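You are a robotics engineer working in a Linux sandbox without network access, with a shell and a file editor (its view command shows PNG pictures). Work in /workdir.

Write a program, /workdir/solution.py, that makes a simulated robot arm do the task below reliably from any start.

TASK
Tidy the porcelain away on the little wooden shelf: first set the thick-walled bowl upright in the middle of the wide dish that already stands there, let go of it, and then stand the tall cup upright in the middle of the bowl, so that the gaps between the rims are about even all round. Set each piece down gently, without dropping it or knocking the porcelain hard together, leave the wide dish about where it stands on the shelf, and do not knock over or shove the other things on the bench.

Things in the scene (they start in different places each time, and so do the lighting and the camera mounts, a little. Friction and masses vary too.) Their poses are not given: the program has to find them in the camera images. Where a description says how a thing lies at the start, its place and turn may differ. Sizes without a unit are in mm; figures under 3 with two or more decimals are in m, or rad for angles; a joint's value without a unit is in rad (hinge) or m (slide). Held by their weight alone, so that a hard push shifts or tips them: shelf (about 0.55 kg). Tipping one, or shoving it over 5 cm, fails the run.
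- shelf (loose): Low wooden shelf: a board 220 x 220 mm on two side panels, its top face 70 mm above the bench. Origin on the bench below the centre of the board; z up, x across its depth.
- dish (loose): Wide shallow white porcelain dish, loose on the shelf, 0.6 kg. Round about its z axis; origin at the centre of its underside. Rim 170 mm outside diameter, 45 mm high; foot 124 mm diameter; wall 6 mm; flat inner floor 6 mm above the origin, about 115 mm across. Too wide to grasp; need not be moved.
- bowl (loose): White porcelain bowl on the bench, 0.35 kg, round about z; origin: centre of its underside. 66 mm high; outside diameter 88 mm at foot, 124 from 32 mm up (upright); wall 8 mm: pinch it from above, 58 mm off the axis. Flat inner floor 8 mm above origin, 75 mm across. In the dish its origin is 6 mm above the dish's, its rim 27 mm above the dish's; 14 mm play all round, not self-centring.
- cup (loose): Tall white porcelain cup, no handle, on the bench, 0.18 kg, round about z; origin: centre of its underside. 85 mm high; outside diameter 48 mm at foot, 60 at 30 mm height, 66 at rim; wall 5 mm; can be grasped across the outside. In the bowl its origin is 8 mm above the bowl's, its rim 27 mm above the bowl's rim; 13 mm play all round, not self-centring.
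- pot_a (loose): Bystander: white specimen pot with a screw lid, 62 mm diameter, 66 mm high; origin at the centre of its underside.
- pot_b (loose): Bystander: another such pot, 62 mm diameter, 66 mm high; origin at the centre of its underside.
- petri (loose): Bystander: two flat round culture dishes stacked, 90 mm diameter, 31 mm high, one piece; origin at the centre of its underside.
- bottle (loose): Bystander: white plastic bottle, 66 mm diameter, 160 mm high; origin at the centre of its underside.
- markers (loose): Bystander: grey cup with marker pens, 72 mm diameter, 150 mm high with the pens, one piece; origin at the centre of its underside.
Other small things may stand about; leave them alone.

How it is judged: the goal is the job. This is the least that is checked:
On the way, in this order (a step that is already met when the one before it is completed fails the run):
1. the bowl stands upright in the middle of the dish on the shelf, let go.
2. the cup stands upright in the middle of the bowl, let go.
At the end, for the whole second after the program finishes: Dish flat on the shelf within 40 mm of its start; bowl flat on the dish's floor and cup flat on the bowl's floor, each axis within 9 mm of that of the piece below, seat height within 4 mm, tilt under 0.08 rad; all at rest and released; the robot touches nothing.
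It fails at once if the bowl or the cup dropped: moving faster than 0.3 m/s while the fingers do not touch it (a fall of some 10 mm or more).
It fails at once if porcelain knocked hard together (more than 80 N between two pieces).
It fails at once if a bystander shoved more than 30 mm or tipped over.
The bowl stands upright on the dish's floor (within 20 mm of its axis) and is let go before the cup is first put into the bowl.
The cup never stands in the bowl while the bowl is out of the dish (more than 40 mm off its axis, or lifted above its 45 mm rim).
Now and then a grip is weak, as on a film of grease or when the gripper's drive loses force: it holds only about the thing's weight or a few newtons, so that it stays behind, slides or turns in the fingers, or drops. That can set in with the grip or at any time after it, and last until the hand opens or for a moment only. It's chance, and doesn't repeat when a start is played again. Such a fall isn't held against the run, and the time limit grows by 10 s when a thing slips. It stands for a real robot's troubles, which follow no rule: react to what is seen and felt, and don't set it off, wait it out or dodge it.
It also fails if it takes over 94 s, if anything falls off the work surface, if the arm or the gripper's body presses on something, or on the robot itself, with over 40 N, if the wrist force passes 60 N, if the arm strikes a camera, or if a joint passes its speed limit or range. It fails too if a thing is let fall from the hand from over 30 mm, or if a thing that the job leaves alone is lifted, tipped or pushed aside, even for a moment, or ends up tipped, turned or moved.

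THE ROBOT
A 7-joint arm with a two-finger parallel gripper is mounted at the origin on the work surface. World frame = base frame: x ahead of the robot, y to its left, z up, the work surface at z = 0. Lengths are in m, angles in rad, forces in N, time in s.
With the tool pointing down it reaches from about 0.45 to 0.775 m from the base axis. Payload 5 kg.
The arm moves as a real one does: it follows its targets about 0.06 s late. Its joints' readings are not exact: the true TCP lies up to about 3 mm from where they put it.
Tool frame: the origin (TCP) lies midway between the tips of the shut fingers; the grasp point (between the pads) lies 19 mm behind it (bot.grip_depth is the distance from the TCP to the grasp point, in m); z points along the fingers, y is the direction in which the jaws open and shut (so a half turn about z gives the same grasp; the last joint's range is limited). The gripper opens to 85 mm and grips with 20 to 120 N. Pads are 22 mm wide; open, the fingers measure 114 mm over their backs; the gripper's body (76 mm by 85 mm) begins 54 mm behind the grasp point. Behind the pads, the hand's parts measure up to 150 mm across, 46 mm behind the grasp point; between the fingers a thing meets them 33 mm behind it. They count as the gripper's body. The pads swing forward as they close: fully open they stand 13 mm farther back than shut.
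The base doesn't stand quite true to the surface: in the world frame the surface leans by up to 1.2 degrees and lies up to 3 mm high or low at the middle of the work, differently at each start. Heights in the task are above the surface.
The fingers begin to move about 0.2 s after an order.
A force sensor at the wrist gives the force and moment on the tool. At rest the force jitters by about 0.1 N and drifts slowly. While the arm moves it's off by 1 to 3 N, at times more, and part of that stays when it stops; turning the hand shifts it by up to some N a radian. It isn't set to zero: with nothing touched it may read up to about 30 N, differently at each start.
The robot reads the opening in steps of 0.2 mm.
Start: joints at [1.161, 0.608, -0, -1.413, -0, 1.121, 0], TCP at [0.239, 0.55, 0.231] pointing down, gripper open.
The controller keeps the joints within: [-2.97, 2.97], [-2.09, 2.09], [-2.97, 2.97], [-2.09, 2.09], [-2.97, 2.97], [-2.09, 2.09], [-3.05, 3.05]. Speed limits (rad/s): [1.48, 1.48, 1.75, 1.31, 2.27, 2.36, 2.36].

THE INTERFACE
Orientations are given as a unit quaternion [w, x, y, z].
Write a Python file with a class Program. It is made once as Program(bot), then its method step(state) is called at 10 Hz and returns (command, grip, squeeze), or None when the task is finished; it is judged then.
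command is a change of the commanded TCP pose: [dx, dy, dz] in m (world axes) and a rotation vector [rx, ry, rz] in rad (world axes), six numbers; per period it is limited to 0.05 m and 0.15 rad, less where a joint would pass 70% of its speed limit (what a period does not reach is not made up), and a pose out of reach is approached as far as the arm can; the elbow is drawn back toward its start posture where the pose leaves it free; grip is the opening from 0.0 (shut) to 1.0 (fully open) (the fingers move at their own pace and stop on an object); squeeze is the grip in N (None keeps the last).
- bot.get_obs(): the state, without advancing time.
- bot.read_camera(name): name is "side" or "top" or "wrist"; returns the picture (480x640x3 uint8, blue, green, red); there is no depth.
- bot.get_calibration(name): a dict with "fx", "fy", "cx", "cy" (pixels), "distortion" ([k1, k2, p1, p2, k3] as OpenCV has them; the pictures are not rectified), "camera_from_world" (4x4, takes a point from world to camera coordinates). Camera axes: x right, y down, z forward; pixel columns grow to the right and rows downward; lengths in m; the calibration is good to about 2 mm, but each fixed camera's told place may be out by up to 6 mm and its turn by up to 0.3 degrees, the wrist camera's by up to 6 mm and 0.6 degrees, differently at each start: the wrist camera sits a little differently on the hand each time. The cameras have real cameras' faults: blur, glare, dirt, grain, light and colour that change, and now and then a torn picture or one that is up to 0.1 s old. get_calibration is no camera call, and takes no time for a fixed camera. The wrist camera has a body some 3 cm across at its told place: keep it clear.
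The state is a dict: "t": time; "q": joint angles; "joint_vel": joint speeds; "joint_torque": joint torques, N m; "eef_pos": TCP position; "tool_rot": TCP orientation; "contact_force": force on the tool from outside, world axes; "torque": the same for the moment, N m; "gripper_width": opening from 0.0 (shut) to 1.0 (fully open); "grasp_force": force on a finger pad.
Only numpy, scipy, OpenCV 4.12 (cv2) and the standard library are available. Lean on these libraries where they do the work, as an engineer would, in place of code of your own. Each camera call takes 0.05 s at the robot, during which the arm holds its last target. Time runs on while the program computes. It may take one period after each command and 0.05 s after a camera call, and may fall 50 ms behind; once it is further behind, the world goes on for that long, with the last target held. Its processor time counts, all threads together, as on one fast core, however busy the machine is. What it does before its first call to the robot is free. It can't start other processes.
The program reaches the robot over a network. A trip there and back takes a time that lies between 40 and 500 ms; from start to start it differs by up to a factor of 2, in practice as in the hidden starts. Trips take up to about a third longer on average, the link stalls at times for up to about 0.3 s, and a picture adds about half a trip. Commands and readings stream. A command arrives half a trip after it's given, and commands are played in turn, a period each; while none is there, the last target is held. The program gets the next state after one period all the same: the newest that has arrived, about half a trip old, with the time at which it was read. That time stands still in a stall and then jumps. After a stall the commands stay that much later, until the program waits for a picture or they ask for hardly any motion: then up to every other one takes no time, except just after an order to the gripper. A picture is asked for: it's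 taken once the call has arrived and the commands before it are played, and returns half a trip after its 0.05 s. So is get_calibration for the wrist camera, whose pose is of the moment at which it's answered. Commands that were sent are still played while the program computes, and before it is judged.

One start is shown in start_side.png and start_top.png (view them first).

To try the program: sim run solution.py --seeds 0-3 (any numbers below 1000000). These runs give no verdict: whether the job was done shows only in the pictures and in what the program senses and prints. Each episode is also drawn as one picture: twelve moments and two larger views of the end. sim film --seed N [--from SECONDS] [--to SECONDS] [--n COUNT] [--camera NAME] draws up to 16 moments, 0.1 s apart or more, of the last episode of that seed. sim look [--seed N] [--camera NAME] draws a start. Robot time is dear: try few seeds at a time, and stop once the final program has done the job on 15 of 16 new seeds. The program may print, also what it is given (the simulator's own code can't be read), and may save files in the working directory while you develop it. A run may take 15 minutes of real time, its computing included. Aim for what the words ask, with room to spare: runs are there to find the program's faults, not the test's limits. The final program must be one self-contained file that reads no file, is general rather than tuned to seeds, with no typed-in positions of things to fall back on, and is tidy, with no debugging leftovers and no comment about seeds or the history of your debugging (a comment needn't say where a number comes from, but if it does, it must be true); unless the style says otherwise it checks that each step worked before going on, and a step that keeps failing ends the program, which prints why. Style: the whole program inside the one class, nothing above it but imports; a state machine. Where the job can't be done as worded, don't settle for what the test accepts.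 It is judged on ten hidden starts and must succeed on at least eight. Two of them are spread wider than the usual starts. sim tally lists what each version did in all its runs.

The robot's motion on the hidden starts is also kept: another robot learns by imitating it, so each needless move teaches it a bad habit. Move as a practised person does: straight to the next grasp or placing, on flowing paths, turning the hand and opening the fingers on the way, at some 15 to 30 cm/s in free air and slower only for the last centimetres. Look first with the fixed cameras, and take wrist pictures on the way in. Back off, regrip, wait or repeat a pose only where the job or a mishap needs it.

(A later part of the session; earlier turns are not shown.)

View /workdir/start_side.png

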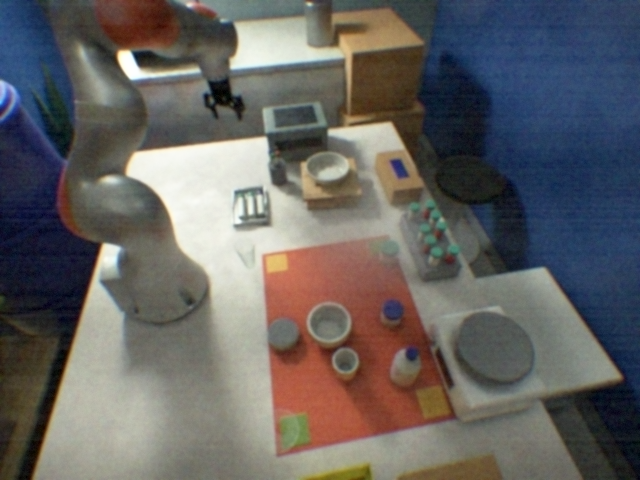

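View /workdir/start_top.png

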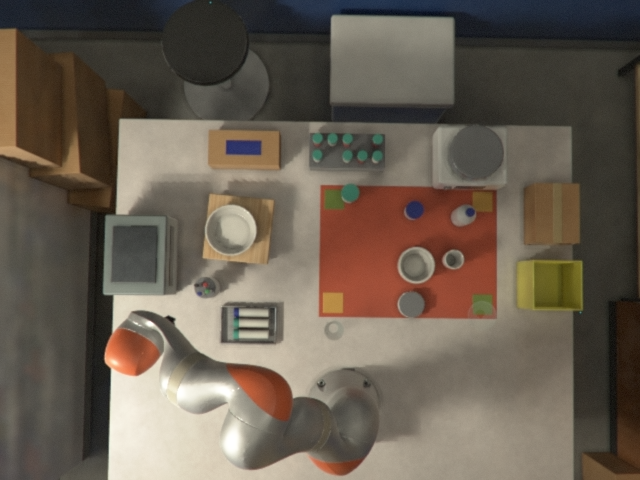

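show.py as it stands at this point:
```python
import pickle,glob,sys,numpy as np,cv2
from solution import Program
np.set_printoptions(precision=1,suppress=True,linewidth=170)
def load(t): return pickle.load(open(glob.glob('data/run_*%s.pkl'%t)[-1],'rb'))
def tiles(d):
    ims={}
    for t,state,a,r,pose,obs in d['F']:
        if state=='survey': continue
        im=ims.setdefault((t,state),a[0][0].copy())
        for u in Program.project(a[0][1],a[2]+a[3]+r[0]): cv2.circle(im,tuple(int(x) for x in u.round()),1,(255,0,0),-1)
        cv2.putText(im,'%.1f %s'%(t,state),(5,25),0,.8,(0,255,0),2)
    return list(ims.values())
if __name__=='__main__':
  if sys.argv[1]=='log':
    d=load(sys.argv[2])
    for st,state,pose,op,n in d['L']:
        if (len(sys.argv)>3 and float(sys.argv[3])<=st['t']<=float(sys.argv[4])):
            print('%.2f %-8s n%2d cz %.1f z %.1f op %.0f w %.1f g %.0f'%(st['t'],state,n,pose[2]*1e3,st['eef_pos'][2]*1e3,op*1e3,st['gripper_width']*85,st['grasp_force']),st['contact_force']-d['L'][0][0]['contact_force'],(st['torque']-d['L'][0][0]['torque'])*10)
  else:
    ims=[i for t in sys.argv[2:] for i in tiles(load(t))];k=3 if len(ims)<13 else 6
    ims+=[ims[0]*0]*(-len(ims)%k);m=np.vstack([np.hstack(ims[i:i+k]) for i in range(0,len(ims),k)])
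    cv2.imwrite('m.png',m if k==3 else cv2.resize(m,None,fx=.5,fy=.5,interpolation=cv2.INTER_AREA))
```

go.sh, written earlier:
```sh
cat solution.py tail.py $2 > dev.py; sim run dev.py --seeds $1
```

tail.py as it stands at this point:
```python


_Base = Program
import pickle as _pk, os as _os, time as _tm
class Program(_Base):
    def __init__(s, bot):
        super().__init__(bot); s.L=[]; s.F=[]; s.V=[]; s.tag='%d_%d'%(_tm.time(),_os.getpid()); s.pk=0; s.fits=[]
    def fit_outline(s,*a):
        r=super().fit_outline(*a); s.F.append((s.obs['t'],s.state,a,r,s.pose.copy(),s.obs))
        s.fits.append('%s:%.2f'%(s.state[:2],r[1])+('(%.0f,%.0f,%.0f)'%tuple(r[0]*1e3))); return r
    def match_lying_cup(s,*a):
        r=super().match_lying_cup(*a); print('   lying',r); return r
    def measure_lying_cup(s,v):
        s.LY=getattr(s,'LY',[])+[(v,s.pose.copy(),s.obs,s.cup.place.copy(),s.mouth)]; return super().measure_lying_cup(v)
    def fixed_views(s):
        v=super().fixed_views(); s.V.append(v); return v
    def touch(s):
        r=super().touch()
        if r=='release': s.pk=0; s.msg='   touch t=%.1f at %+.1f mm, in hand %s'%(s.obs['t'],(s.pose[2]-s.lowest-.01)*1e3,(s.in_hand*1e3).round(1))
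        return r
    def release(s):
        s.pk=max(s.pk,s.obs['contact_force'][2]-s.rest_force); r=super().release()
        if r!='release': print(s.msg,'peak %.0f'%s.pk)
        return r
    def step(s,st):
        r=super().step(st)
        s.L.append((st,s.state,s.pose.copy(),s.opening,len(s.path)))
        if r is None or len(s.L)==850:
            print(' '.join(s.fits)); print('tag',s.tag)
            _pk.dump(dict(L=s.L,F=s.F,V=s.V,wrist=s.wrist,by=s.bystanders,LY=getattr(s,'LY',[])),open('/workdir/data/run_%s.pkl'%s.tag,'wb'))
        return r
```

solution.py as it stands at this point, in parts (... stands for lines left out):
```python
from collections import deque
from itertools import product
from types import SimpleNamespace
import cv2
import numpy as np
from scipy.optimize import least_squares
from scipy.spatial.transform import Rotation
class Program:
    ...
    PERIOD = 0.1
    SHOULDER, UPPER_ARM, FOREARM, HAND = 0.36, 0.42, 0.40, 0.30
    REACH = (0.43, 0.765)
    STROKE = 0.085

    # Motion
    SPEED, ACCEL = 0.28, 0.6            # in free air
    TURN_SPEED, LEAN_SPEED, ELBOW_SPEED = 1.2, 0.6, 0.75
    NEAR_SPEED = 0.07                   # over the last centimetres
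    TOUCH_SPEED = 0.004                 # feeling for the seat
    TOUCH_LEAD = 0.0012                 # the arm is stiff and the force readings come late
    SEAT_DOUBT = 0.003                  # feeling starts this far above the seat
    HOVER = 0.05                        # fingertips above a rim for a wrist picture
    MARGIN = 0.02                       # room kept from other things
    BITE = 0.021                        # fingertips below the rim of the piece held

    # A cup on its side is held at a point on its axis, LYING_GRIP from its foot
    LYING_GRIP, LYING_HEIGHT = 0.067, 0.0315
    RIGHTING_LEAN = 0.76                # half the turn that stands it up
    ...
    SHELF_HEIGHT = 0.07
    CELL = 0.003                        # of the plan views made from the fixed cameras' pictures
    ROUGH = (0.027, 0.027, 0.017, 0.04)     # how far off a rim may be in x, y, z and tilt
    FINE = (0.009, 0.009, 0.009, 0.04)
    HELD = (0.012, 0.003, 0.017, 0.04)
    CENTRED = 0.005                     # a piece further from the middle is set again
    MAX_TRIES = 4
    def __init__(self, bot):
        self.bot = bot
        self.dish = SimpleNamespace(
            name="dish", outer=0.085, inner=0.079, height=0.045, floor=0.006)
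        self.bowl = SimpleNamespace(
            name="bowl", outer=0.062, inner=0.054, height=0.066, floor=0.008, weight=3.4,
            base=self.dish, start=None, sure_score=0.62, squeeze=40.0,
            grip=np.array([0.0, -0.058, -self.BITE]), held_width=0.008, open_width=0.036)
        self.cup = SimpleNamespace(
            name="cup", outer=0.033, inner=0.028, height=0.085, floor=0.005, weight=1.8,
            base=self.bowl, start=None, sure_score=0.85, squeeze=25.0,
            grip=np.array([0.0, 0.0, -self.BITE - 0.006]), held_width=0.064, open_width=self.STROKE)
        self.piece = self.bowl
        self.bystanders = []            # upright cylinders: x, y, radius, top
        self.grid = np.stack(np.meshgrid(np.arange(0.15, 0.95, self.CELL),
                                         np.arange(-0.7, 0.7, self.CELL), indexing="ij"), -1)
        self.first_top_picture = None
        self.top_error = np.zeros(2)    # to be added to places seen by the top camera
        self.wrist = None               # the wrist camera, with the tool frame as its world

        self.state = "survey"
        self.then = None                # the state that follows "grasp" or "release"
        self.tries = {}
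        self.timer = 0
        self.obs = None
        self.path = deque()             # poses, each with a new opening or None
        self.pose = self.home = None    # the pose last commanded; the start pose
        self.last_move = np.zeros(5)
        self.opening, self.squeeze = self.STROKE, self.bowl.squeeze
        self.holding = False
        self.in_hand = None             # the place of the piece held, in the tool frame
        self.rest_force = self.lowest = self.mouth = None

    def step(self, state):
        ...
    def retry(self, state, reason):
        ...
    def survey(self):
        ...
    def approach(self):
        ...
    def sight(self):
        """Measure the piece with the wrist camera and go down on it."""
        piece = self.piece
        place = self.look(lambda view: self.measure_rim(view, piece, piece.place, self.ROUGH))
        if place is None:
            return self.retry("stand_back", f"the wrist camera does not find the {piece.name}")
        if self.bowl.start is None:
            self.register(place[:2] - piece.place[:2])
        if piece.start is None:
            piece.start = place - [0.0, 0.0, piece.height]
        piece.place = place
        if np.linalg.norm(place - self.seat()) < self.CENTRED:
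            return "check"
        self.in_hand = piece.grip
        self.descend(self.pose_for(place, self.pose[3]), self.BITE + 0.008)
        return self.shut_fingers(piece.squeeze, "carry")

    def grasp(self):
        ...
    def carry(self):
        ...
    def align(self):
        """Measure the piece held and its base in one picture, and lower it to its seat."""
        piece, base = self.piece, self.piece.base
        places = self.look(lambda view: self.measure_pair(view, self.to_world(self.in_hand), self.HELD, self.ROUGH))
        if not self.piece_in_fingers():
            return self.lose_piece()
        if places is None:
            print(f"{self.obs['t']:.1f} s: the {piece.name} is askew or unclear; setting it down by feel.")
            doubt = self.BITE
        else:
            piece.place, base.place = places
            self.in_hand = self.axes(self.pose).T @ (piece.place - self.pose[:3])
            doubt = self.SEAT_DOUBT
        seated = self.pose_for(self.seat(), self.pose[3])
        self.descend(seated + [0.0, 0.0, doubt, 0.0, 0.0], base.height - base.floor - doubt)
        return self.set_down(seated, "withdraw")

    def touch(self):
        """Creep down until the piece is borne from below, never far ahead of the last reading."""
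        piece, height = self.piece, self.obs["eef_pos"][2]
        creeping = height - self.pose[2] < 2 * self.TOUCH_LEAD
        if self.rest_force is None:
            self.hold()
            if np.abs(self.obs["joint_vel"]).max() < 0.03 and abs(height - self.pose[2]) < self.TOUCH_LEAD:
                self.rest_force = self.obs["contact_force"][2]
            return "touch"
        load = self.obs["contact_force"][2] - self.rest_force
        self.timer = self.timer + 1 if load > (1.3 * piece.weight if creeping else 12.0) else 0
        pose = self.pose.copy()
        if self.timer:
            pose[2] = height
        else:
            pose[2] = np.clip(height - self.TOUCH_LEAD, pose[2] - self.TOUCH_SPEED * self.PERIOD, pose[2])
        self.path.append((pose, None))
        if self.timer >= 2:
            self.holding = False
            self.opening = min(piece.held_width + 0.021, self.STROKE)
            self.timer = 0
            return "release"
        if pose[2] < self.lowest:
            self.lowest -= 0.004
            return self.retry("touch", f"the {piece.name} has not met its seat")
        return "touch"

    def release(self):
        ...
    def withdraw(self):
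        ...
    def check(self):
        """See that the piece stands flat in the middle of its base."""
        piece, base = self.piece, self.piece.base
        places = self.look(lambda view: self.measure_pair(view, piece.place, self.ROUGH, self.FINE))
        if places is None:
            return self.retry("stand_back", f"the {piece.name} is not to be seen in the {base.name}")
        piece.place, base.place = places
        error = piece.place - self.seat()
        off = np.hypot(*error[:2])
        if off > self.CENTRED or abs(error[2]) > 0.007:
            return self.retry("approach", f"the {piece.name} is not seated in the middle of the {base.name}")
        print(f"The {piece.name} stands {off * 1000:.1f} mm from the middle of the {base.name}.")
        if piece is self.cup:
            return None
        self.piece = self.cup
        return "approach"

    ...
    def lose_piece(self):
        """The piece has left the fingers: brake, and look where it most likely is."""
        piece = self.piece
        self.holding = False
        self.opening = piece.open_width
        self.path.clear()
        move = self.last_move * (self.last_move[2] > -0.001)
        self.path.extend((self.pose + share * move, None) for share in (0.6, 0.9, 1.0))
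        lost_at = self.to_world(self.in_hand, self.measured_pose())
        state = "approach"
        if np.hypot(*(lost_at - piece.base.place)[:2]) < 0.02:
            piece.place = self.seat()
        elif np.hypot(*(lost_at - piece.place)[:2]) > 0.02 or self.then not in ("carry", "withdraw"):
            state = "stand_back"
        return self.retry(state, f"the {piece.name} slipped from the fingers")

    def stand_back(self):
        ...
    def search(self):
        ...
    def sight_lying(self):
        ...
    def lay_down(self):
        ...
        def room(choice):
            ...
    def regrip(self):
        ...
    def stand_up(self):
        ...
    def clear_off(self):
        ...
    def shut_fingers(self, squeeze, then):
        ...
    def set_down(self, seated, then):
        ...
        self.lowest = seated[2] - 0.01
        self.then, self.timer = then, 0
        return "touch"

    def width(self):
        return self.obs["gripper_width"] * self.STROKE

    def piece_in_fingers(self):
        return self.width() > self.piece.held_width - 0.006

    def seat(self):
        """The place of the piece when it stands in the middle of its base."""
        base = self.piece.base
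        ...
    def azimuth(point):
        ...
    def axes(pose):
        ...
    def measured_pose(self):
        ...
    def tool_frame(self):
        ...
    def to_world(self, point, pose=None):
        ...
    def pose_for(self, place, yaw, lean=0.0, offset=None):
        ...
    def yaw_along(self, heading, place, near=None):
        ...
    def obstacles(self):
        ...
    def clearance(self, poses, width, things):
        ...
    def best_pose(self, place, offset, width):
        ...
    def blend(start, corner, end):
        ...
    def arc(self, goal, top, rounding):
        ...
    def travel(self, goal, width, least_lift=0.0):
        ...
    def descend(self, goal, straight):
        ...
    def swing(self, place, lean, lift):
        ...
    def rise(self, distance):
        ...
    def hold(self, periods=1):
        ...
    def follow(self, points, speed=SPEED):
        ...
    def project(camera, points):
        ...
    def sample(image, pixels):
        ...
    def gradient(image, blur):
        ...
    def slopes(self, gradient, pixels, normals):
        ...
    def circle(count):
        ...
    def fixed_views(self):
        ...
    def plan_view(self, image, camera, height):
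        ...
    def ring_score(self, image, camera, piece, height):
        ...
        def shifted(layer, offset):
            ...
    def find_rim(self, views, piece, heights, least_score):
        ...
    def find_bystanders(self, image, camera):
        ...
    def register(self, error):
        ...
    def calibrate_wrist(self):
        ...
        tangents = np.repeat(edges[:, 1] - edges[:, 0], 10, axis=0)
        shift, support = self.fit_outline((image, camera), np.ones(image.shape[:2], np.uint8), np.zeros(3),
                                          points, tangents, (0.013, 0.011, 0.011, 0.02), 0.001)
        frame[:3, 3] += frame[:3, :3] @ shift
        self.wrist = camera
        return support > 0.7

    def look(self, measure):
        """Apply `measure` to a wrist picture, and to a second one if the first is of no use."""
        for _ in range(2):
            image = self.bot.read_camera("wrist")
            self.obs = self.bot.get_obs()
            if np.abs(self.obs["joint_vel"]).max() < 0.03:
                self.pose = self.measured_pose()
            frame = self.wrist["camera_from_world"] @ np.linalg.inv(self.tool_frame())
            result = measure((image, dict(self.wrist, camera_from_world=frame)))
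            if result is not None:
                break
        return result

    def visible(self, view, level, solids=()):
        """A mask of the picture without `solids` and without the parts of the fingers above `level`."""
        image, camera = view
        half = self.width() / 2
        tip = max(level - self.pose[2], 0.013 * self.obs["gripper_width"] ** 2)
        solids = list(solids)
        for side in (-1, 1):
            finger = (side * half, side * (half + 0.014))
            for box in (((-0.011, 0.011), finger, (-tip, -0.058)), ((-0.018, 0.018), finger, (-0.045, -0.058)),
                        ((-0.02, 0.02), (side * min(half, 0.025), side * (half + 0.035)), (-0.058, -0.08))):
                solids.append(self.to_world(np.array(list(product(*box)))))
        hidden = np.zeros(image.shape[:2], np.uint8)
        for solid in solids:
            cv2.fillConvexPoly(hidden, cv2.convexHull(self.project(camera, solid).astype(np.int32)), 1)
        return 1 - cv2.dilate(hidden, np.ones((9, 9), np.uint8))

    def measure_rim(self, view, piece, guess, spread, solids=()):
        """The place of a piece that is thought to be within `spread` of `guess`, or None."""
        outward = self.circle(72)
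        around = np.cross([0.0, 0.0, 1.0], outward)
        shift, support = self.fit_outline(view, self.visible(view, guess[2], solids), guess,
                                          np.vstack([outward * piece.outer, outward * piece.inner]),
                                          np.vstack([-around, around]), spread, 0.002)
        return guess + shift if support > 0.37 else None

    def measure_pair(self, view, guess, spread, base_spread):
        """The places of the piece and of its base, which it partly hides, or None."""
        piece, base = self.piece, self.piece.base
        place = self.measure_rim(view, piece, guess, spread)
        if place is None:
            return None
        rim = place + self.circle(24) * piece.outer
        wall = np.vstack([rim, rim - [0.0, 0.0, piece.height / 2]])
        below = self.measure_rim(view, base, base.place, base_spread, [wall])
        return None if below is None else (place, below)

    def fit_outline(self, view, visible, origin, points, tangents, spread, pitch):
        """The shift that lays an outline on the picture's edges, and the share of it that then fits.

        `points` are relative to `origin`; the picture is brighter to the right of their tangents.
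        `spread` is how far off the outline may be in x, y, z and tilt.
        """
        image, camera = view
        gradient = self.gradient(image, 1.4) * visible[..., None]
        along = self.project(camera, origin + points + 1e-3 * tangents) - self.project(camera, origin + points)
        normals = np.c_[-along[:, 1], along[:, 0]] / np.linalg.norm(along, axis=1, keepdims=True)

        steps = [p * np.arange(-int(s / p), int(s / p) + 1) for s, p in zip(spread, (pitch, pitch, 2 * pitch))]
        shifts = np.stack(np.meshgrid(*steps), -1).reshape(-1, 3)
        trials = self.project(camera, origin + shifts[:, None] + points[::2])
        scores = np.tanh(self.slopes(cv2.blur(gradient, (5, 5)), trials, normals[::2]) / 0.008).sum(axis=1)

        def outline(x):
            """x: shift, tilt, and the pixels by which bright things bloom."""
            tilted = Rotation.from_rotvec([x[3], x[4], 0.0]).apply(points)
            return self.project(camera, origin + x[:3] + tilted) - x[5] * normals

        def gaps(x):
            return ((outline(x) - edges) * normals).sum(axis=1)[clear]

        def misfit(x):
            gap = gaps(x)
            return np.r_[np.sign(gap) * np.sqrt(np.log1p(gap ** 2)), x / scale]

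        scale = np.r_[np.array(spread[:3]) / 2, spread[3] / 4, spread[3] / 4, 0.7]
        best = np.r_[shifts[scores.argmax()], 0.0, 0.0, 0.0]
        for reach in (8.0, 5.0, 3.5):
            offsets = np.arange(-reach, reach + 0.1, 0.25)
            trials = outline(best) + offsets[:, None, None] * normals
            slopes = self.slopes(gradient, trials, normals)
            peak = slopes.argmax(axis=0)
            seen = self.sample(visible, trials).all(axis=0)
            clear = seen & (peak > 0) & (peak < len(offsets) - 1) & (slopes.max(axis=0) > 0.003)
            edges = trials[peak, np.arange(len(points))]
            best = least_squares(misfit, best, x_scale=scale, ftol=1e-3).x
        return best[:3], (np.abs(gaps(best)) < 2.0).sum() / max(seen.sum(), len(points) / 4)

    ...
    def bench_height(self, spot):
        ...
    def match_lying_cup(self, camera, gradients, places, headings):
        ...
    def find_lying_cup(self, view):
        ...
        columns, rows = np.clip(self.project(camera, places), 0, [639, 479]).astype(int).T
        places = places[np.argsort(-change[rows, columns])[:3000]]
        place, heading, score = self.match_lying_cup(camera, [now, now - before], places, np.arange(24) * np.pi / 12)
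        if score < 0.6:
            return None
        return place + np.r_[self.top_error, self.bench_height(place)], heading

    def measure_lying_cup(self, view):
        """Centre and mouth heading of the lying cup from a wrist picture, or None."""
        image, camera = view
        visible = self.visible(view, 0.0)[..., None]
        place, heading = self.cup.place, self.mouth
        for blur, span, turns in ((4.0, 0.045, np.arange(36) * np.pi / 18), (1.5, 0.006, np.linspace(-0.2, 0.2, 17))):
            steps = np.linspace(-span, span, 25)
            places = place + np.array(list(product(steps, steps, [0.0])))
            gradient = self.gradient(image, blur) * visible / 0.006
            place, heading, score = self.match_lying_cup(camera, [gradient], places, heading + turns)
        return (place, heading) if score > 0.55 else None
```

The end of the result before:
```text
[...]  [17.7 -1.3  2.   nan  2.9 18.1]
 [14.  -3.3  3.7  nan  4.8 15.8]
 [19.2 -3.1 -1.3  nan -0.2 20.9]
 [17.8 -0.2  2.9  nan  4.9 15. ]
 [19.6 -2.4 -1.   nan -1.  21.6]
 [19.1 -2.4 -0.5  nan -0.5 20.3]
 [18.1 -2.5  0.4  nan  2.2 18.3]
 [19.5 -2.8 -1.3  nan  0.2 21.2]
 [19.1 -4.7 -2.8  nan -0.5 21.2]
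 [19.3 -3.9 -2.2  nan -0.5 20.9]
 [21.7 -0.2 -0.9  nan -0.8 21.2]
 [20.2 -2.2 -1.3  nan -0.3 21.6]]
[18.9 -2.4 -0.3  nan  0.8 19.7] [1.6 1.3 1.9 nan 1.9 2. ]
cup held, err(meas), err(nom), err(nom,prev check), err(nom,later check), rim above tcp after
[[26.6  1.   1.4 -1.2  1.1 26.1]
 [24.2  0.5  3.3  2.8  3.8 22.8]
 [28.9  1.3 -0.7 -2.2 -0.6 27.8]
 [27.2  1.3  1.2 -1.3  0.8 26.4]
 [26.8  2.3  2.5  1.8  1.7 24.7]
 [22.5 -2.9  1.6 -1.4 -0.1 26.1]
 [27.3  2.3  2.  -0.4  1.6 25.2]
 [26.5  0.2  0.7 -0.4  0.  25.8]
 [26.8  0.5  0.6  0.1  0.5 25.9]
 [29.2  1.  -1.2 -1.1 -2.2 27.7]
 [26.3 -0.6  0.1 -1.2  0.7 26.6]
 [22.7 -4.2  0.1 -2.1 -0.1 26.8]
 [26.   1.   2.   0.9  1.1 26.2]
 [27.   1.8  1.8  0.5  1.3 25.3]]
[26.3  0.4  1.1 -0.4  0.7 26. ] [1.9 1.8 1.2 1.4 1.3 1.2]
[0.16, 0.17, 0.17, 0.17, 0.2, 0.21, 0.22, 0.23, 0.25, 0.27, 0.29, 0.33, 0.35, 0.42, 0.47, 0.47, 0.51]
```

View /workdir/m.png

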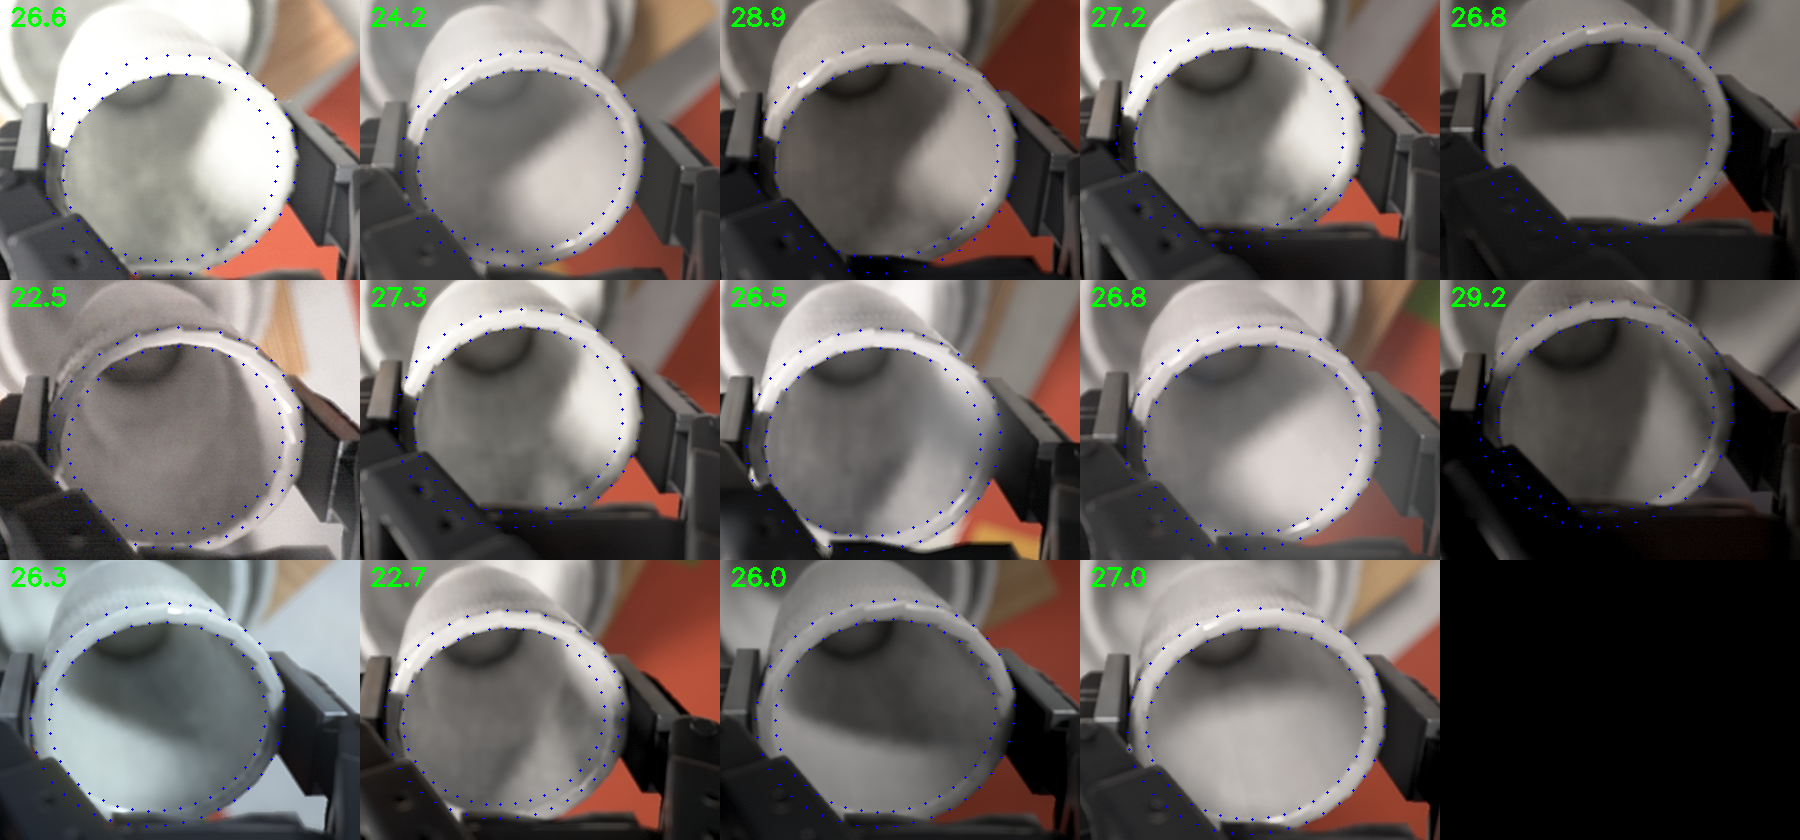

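```bash
cd /workdir; cat > tear.py <<'E'
from show import *
ims={}
for f in sorted(glob.glob('data/run_*.pkl')):
    d=pickle.load(open(f,'rb'))
    for x in d['F']:
        im=x[2][0]; im=im[0] if isinstance(im,tuple) else im; ims[f[-10:],'w',x[0],hash(im.tobytes())]=im
    for k,v in enumerate(d['V']):
        for j in(0,1): ims[f[-10:],'ts'[j],k,0]=v[j][0]
R=[]
for k,im in ims.items():
    g=cv2.blur(im.astype(np.float32).mean(2),(5,1));dv=np.diff(g,axis=0);dv-=np.median(dv,axis=1,keepdims=True);e=(dv**2).mean(1)
    r=e[2:-2]/((e[:-4]+e[4:])/2+.3);R.append((r.max(),r.argmax()+2,k))
R.sort(key=lambda r:-r[0]);print(len(R));[print(r) for r in R[:12]]
cv2.imwrite('m.png',np.vstack([np.hstack([ims[r[2]] for r in R[i:i+3]]) for i in(0,3)]))
E
python3 tear.py
```

View /workdir/m.png

```text
233
(np.float32(32.230618), np.int64(135), ('_29042.pkl', 't', 0, 0))
(np.float32(31.35939), np.int64(17), ('_12363.pkl', 't', 0, 0))
(np.float32(31.35939), np.int64(17), ('_17464.pkl', 't', 0, 0))
(np.float32(31.35939), np.int64(17), ('_23095.pkl', 't', 0, 0))
(np.float32(30.345846), np.int64(17), ('_17464.pkl', 't', 4, 0))
(np.float32(29.046608), np.int64(17), ('_17464.pkl', 't', 1, 0))
(np.float32(28.749393), np.int64(17), ('_17464.pkl', 't', 2, 0))
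(np.float32(28.126976), np.int64(17), ('_17464.pkl', 't', 3, 0))
(np.float32(27.967838), np.int64(17), ('_23095.pkl', 't', 1, 0))
(np.float32(27.297424), np.int64(138), ('_28073.pkl', 't', 0, 0))
(np.float32(25.373602), np.int64(138), ('1_8028.pkl', 't', 0, 0))
(np.float32(18.33781), np.int64(35), ('_29041.pkl', 't', 0, 0))
```

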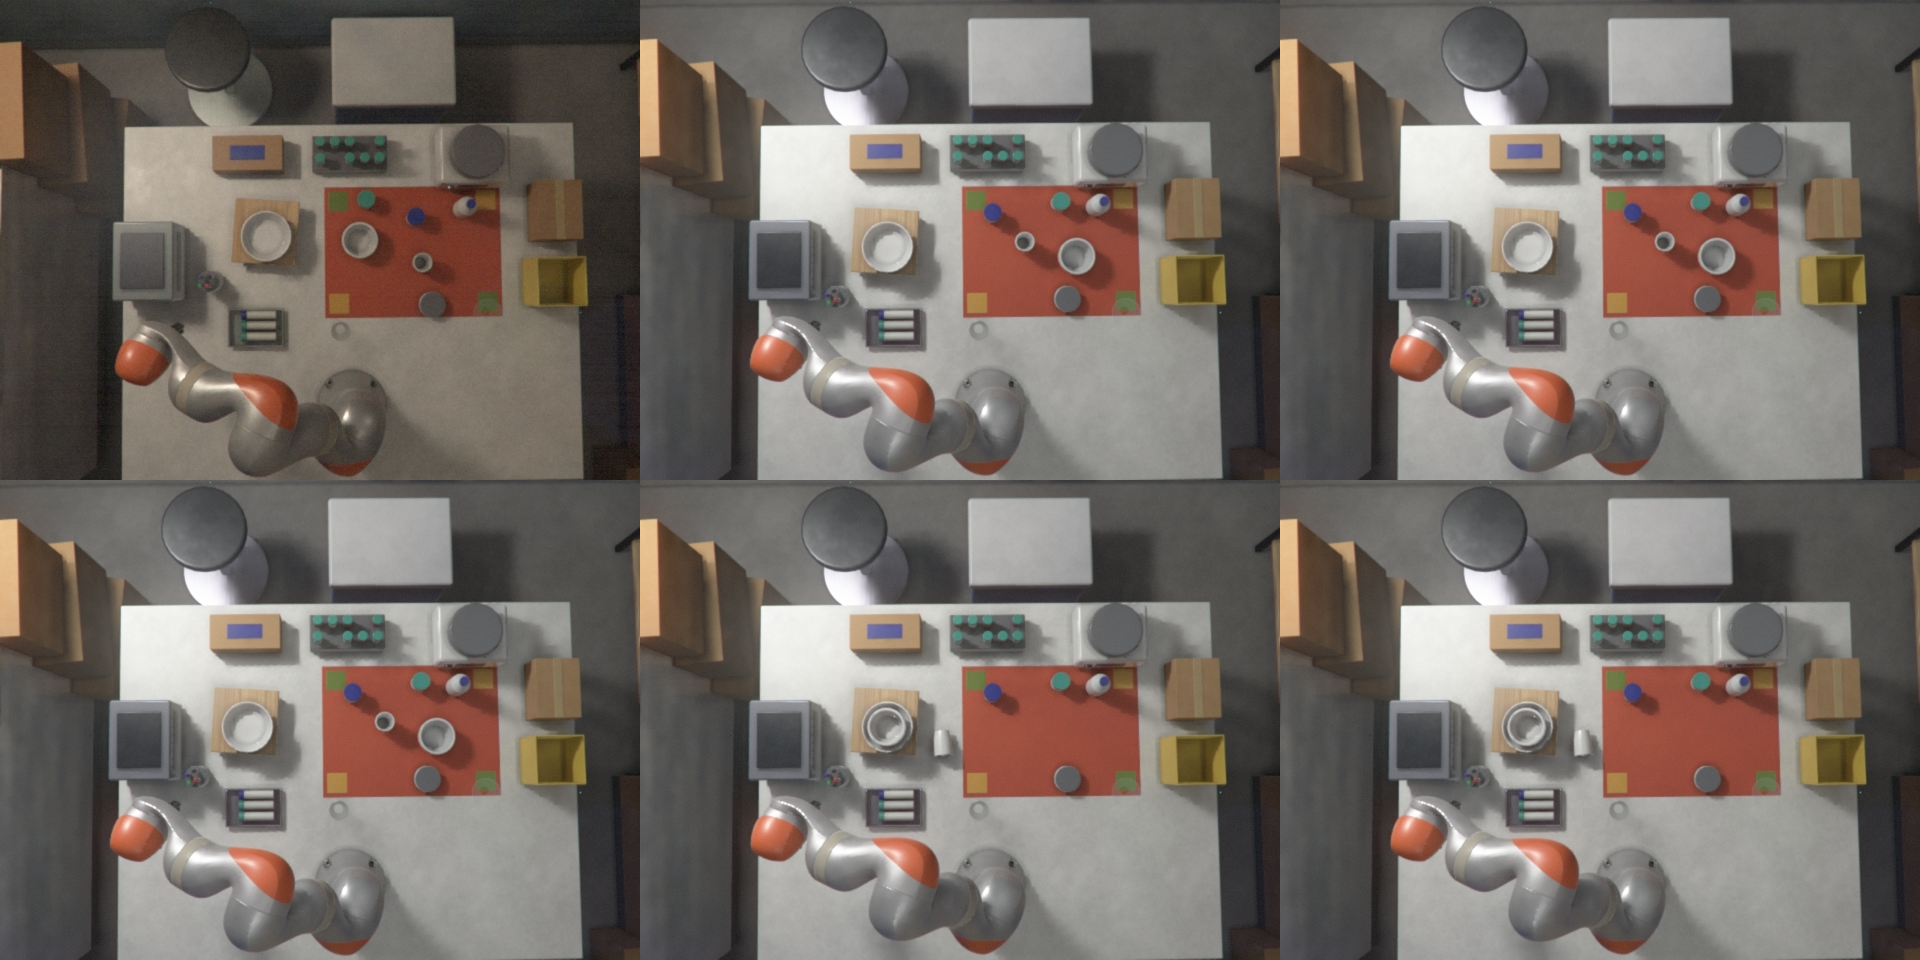

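```bash
cd /workdir; python3 - <<'E'
s=open('/workdir/solution.py').read()
def rep(a,b,c=1):
    global s
    assert a in s,a
    s=s.replace(a,b)
def between(a,b,new):
    global s
    i=s.index(a);j=s.index(b,i);s=s[:i]+new+s[j:]
rep("    SEAT_DOUBT = 0.003                  # feeling starts this far above the seat\n","")
rep("sure_score=0.62, squeeze=40.0,","sure_score=0.62, squeeze=40.0, seat_doubt=0.0025,")
rep("sure_score=0.85, squeeze=25.0,","sure_score=0.85, squeeze=20.0, seat_doubt=0.004,")
rep('''        place = self.look(lambda view: self.measure_rim(view, piece, piece.place, self.ROUGH))
        if place is None:
            return self.retry("stand_back", f"the wrist camera does not find the {piece.name}")
''','''        # The floor of the empty bowl looks much like the cup's rim.
        in_bowl = piece is self.cup and np.hypot(*(piece.place - self.bowl.place)[:2]) < self.bowl.inner
        place = self.look(lambda: self.measure_rim(piece, piece.place, self.ROUGH, 0.6 if in_bowl else 0.42))
        if place is None:
            return self.retry("stand_back", f"the wrist camera does not find the {piece.name}")
''')
between("        places = self.look(lambda view: self.measure_pair(view, self.to_world","        seated = self.pose_for(self.seat()",'''        held = self.look(lambda: self.measure_rim(piece, self.to_world(self.in_hand), self.HELD))
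        if not self.piece_in_fingers():
            return self.lose_piece()
        piece.place = self.to_world(self.in_hand) if held is None else held
        below = self.measure_base(self.ROUGH)
        # Of two estimates of a height, the one that has the piece touch down sooner is the safe one.
        self.in_hand = self.axes(self.pose).T @ (piece.place - self.pose[:3])
        self.in_hand[2] = max(self.in_hand[2], piece.grip[2])
        if below is not None:
            base.place = np.r_[below[:2], max(below[2], base.place[2]) if base is self.bowl else below[2]]
        doubt = piece.seat_doubt
        if held is None or below is None:
            print(f"{self.obs['t']:.1f} s: no clear view of {piece.name} and {base.name}; setting down by feel.")
            doubt = self.BITE
''')
between("        places = self.look(lambda view: self.measure_pair(view, piece.place","        error = piece.place - self.seat()",'''        place = self.look(lambda: self.measure_rim(piece, piece.place, self.ROUGH))
        if place is None:
            return self.retry("stand_back", f"the {piece.name} is not to be seen in the {base.name}")
        piece.place = place
        below = self.measure_base(self.FINE)
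        if below is not None:
            base.place = below
''')
rep('''        move = self.last_move * (self.last_move[2] > -0.001)
        self.path.extend((self.pose + share * move, None) for share in (0.6, 0.9, 1.0))
''','''        if self.last_move[2] > -0.001:
            self.path.extend((self.pose + share * self.last_move, None) for share in (0.6, 0.9, 1.0))
''')
between("    def look(self","    def fit_outline(",'''    def look(self, measure):
        """Take a wrist picture and `measure` in it; take a second one if the first is of no use."""
        for _ in range(2):
            image = self.bot.read_camera("wrist")
            self.obs = self.bot.get_obs()
            if self.at_rest():
                self.pose = self.measured_pose()
            frame = self.wrist["camera_from_world"] @ np.linalg.inv(self.tool_frame())
            self.view = image, dict(self.wrist, camera_from_world=frame)
            result = measure()
            if result is not None:
                break
        return result

    def visible(self, level, solids=()):
        """A mask of the wrist picture without `solids` and the parts of the fingers above `level`."""
        image, camera = self.view
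        half = self.width() / 2
        tip = max(level - self.pose[2], 0.013 * self.obs["gripper_width"] ** 2)
        solids = list(solids)
        for side in (-1, 1):
            finger = (side * half, side * (half + 0.014))
            links = (side * min(half, 0.025), side * (half + 0.035))
            for box in (((-0.011, 0.011), finger, (-tip, -0.058)),
                        ((-0.018, 0.018), finger, (-0.045, -0.058)),
                        ((-0.02, 0.02), links, (-0.058, -0.08))):
                solids.append(self.to_world(np.array(list(product(*box)))))
        hidden = np.zeros(image.shape[:2], np.uint8)
        for solid in solids:
            cv2.fillConvexPoly(hidden, cv2.convexHull(self.project(camera, solid).astype(np.int32)), 1)
        return 1 - cv2.dilate(hidden, np.ones((9, 9), np.uint8))

    def measure_rim(self, piece, guess, spread, least_support=0.36, solids=()):
        """The place of a piece that is thought to be within `spread` of `guess`, or None."""
        outward = self.circle(72)
        around = np.cross([0.0, 0.0, 1.0], outward)
        shift, support = self.fit_outline(self.view, self.visible(guess[2], solids), guess,
                                          np.vstack([outward * piece.outer, outward * piece.inner]),
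                                          np.vstack([-around, around]), spread, 0.002)
        return guess + shift if support > least_support else None

    def measure_base(self, spread):
        """The place of the base, which the piece partly hides, in the last picture or a new one, or None."""
        piece, base = self.piece, self.piece.base
        rim = piece.place + self.circle(24) * piece.outer
        wall = np.vstack([rim, rim - [0.0, 0.0, piece.height / 2]])

        def measure():
            return self.measure_rim(base, base.place, spread, solids=[wall])

        place = measure()
        return self.look(measure) if place is None else place

''')
rep('''    def measure_lying_cup(self, view):
        """Centre and mouth heading of the lying cup from a wrist picture, or None."""
        image, camera = view
        visible = self.visible(view, 0.0)[..., None]''','''    def measure_lying_cup(self):
        """Centre and mouth heading of the lying cup in the wrist picture, or None."""
        image, camera = self.view
        visible = self.visible(0.0)[..., None]''')
rep('''if np.abs(self.obs["joint_vel"]).max() < 0.03 and abs(height''','''if self.at_rest() and abs(height''')
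rep('''    def piece_in_fingers(self):''','''    def at_rest(self):
        return np.abs(self.obs["joint_vel"]).max() < 0.03

    def piece_in_fingers(self):''')
rep('''frame as its world

''','''frame as its world
        self.view = None                # its last picture, and the camera as it stood then

''')
open('/workdir/solution.py','w').write(s)
s=open('/workdir/tail.py').read()
rep("def measure_lying_cup(s,v):","def measure_lying_cup(s):");rep("[(v,s.pose","[(s.view,s.pose");rep("measure_lying_cup(v)","measure_lying_cup()")
rep("    def touch(s):","    def align(s):\n        r=super().align(); s.dump(); return r\n    def dump(s):\n        _pk.dump(dict(L=s.L,F=s.F,V=s.V,wrist=s.wrist,by=s.bystanders,LY=getattr(s,'LY',[])),open('/workdir/data/run_%s.pkl'%s.tag,'wb')) if FULL else None\n    def touch(s):")
s="\nFULL=False\n"+s
open('/workdir/tail.py','w').write(s)
E
sed -i "s/^R.sort/R=[r for r in R if r[2][1]=='w'];R.sort/" tear.py; python3 tear.py | head -5
(echo "FULL=True;WHO='cup';FRAC=.68"; cat inj.py) > i1.py; sh go.sh 2 i1.py; (echo "WHO='cup';FRAC=.62"; cat inj.py) > i1.py; sh go.sh 14,15 i1.py
```

```text
167
(np.float32(9.274676), np.int64(311), ('1_8025.pkl', 'w', 13.9583, -3896940713206742299))
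(np.float32(9.139423), np.int64(326), ('_12363.pkl', 'w', 21.5333, 637445644897476232))
(np.float32(8.370957), np.int64(311), ('_10997.pkl', 'w', 15.175, -8699602870800497375))
(np.float32(7.8401546), np.int64(350), ('1_8028.pkl', 'w', 12.575, -1792297007920552609))
seed 2: ran (89.13 s, 1.54 s of it while the program computed)
  peaks (forces smoothed over 0.04 s; joint_speed as a share of its limit): {'wrist_N': 20.0, 'joint_speed': 0.41}
  printed:
       touch t=15.2 at -5.1 mm, in hand [  0.9 -57.5 -19.1] peak 12
    The bowl stands 0.6 mm from the middle of the dish.
    22.4 s: the cup slipped from the fingers; trying again.
       lying (array([ 0.513 , -0.067 ,  0.0315]), np.float64(1.5707963267948966), np.float64(1.0367996617949113))
    24.7 s: the cup lies on its side; standing it up.
       lying (array([ 0.50128503, -0.0692355 ,  0.0233379 ]), np.float64(1.5707963267948966), np.float64(1.0511255528520278))
       lying (array([ 0.50178503, -0.0692355 ,  0.0233379 ]), np.float64(1.5707963267948966), np.float64(1.0724662518563832))
       touch t=40.2 at -0.1 mm, in hand [  0.   0. -15.] peak 22
       touch t=47.9 at +5.8 mm, in hand [  0.   0. -12.] peak 17
       touch t=58.5 at +0.3 mm, in hand [ -0.2   0.1 -26.5] peak 19
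    60.1 s: the cup is not seated in the middle of the bowl; trying again.
       touch t=66.4 at -0.9 mm, in hand [  0.6   0.4 -27. ] peak 3
    68.1 s: the cup is not seated in the middle of the bowl; trying again.
       touch t=74.5 at -1.1 mm, in hand [  0.4   0.6 -27. ] peak 20
    76.2 s: the cup is not seated in the middle of the bowl; trying again.
    79.2 s: the cup slipped from the fingers; trying again.
       touch t=86.0 at -0.8 mm, in hand [  1.2  -0.2 -27. ] peak 20
    The cup stands 2.7 mm from the middle of the bowl.
    su:1.00(-6,1,-0) si:0.71(-8,-6,-11) al:0.84(1,0,-2) al:0.82(-2,2,1) ch:0.83(0,-1,-5) ch:0.86(1,-0,-4) si:0.86(1,2,-9) si:0.99(-1,-2,-1) al:0.60(-0,0,-1) al:0.49(-2,10,-17) ch:0.91(-2,0,-2) ch:0.75(0,-7,-0) si:0.92(0,-0,0) al:0.60(-0,-1,1) al:0.47(0,6,-17) ch:0.93(-0,1,-1) ch:0.76(-0,-6,0) si:0.95(0,-0,0) al:0.61(-0,-1,0) al:0.47(0,6,-17) ch:0.92(-0,1,-2) ch:0.76(-0,-6,-0) si:0.94(0,-0,0) si:0.92(11,-1,-1) al:0.57(1,-1,2) al:0.49(-3,2,-3) ch:0.94(-1,1,-2) ch:0.82(-0,-1,0)
    tag 1799214844_455
seed 2 drawn, picture: /workdir/pics/film_40_2.png
1 run
seed 14: ran (35.04 s, 1.88 s of it while the program computed)
  peaks (forces smoothed over 0.04 s; joint_speed as a share of its limit): {'wrist_N': 14.61, 'joint_speed': 0.56}
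  printed:
       touch t=12.4 at -1.1 mm, in hand [  0.4 -57.7 -19.6] peak 17
    The bowl stands 1.3 mm from the middle of the dish.
    22.5 s: the cup slipped from the fingers; trying again.
       lying (array([0.153 , 0.479 , 0.0315]), np.float64(1.3089969389957472), np.float64(0.588653189906843))
    25.4 s: the cup is not to be found where the hand can take it; trying again.
       lying (array([0.156 , 0.482 , 0.0315]), np.float64(1.3089969389957472), np.float64(0.6067782740455564))
    25.4 s: the cup lies on its side; standing it up.
       lying (array([0.20270884, 0.47414444, 0.02467612]), np.float64(6.544984694978735), np.float64(0.3075150111770822))
       lying (array([0.20870884, 0.47514444, 0.02467612]), np.float64(6.444984694978736), np.float64(0.3754505942532765))
       lying (array([0.20270884, 0.47414444, 0.02467612]), np.float64(6.544984694978735), np.float64(0.3079150166980697))
       lying (array([0.20870884, 0.47514444, 0.02467612]), np.float64(6.419984694978735), np.float64(0.3641168693313784))
    29.5 s: the wrist camera does not find the lying cup; trying again.
       lying (array([0.681 , 0.2   , 0.0315]), np.float64(3.141592653589793), np.float64(0.46957308721071794))
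    30.8 s: the cup is not to be found where the hand can take it; trying again.
       lying (array([0.687 , 0.2   , 0.0315]), np.float64(3.141592653589793), np.float64(0.45951938256075514))
    30.8 s: the cup is not to be found where the hand can take it; trying again.
       lying (array([0.681 , 0.2   , 0.0315]), np.float64(3.141592653589793), np.float64(0.462839531894363))
    Giving up: the cup is not to be found where the hand can take it.
    su:1.00(-4,1,-2) si:0.81(2,-4,-5) al:0.86(0,-0,-1) al:0.73(0,0,-7) ch:0.88(1,0,-0) ch:0.82(-0,-1,-0) si:0.89(-1,-4,-3)
    tag 1799214963_2123
seed 15: ran (65.19 s, 1.07 s of it while the program computed)
  peaks (forces smoothed over 0.04 s; joint_speed as a share of its limit): {'wrist_N': 47.98, 'joint_speed': 0.48}
  printed:
    7.8 s: the bowl slipped from the fingers; trying again.
       touch t=17.0 at -0.3 mm, in hand [ -3.6 -56.8 -19.4] peak 12
    The bowl stands 0.5 mm from the middle of the dish.
    26.1 s: the cup slipped from the fingers; trying again.
       lying (array([0.684 , 0.068 , 0.0315]), np.float64(4.974188368183839), np.float64(0.8608816321367426))
    28.4 s: the cup lies on its side; standing it up.
       lying (array([0.68952669, 0.06489686, 0.02247308]), np.float64(5.148721293383272), np.float64(0.7661392059013967))
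       lying (array([0.68902669, 0.06339686, 0.02247308]), np.float64(5.048721293383272), np.float64(0.8948917502554226))
       touch t=43.5 at -0.4 mm, in hand [  0.   0. -15.] peak 27
       touch t=52.0 at +4.1 mm, in hand [  0.   0. -12.] peak 23
       touch t=62.1 at +0.8 mm, in hand [  1.7  -0.  -27. ] peak 18
    The cup stands 2.0 mm from the middle of the bowl.
    su:1.00(-1,-5,-5) si:0.83(2,-7,-12) si:0.83(-2,-1,0) al:0.89(-2,-3,-2) al:0.90(-4,0,-4) ch:0.86(-0,-0,-1) ch:0.83(0,-0,-1) si:0.79(4,-2,-14) si:0.91(3,4,-1) al:0.64(1,-1,0) al:0.85(1,1,0) ch:0.86(-2,1,-1) ch:0.91(-0,-1,1)
    tag 1799214963_2124
seed 14 drawn, picture: /workdir/pics/film_42_14.png
seed 15 drawn, picture: /workdir/pics/film_42_15.png
2 run
```

```bash
cd /workdir; cat > v6.py <<'E'
from show import *
d=load('_455');t=tiles(d);raw=[x[2][0][0] for x in d['F'] if x[1]=='align']
a=cv2.imread('pics/film_42_14.png')[675:,600:];b=cv2.imread('pics/film_42_15.png')[675:,600:]
cv2.imwrite('m.png',np.vstack([np.hstack([t[5],raw[2],t[6]]),np.hstack([cv2.resize(x,(640,480)) for x in (a,load('2124')['V'][1][0][0],load('2124')['LY'][0][0][0])])]))
for l in load('2124')['L']:
    f=np.linalg.norm(l[0]['contact_force']-load.f0) if hasattr(load,'f0') else 0
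    if not hasattr(load,'f0'): load.f0=l[0]['contact_force']
    if f>24: print(l[0]['t'],l[1],f,l[0]['gripper_width']*85,l[2][:3]*1e3,l[0]['eef_pos']*1e3)
E
python3 v6.py
```

View /workdir/m.png

```text
7.0 align 27.72374384615608 8.793618266978923 [ 447.1 -259.2   36.3] [ 447.5 -259.4   34.8]
7.0917 align 50.394321509136326 8.793618266978923 [ 447.1 -259.2   45.1] [ 447.8 -260.1   34.1]
7.2 align 47.967048034280126 8.793618266978923 [ 447.4 -258.9   59.9] [ 447.8 -260.1   34.2]
7.3 align 47.78628607081872 8.793618266978923 [ 449.6 -256.6   80.6] [ 447.8 -260.1   34.2]
7.3917 align 47.62998069954599 8.793618266978923 [ 455.9 -249.9  105.4] [ 447.8 -260.1   34.2]
43.8667 release 26.638529710149083 63.86943793911007 [ 469.8 -205.9    4.1] [ 469.8 -205.9    3.8]
```

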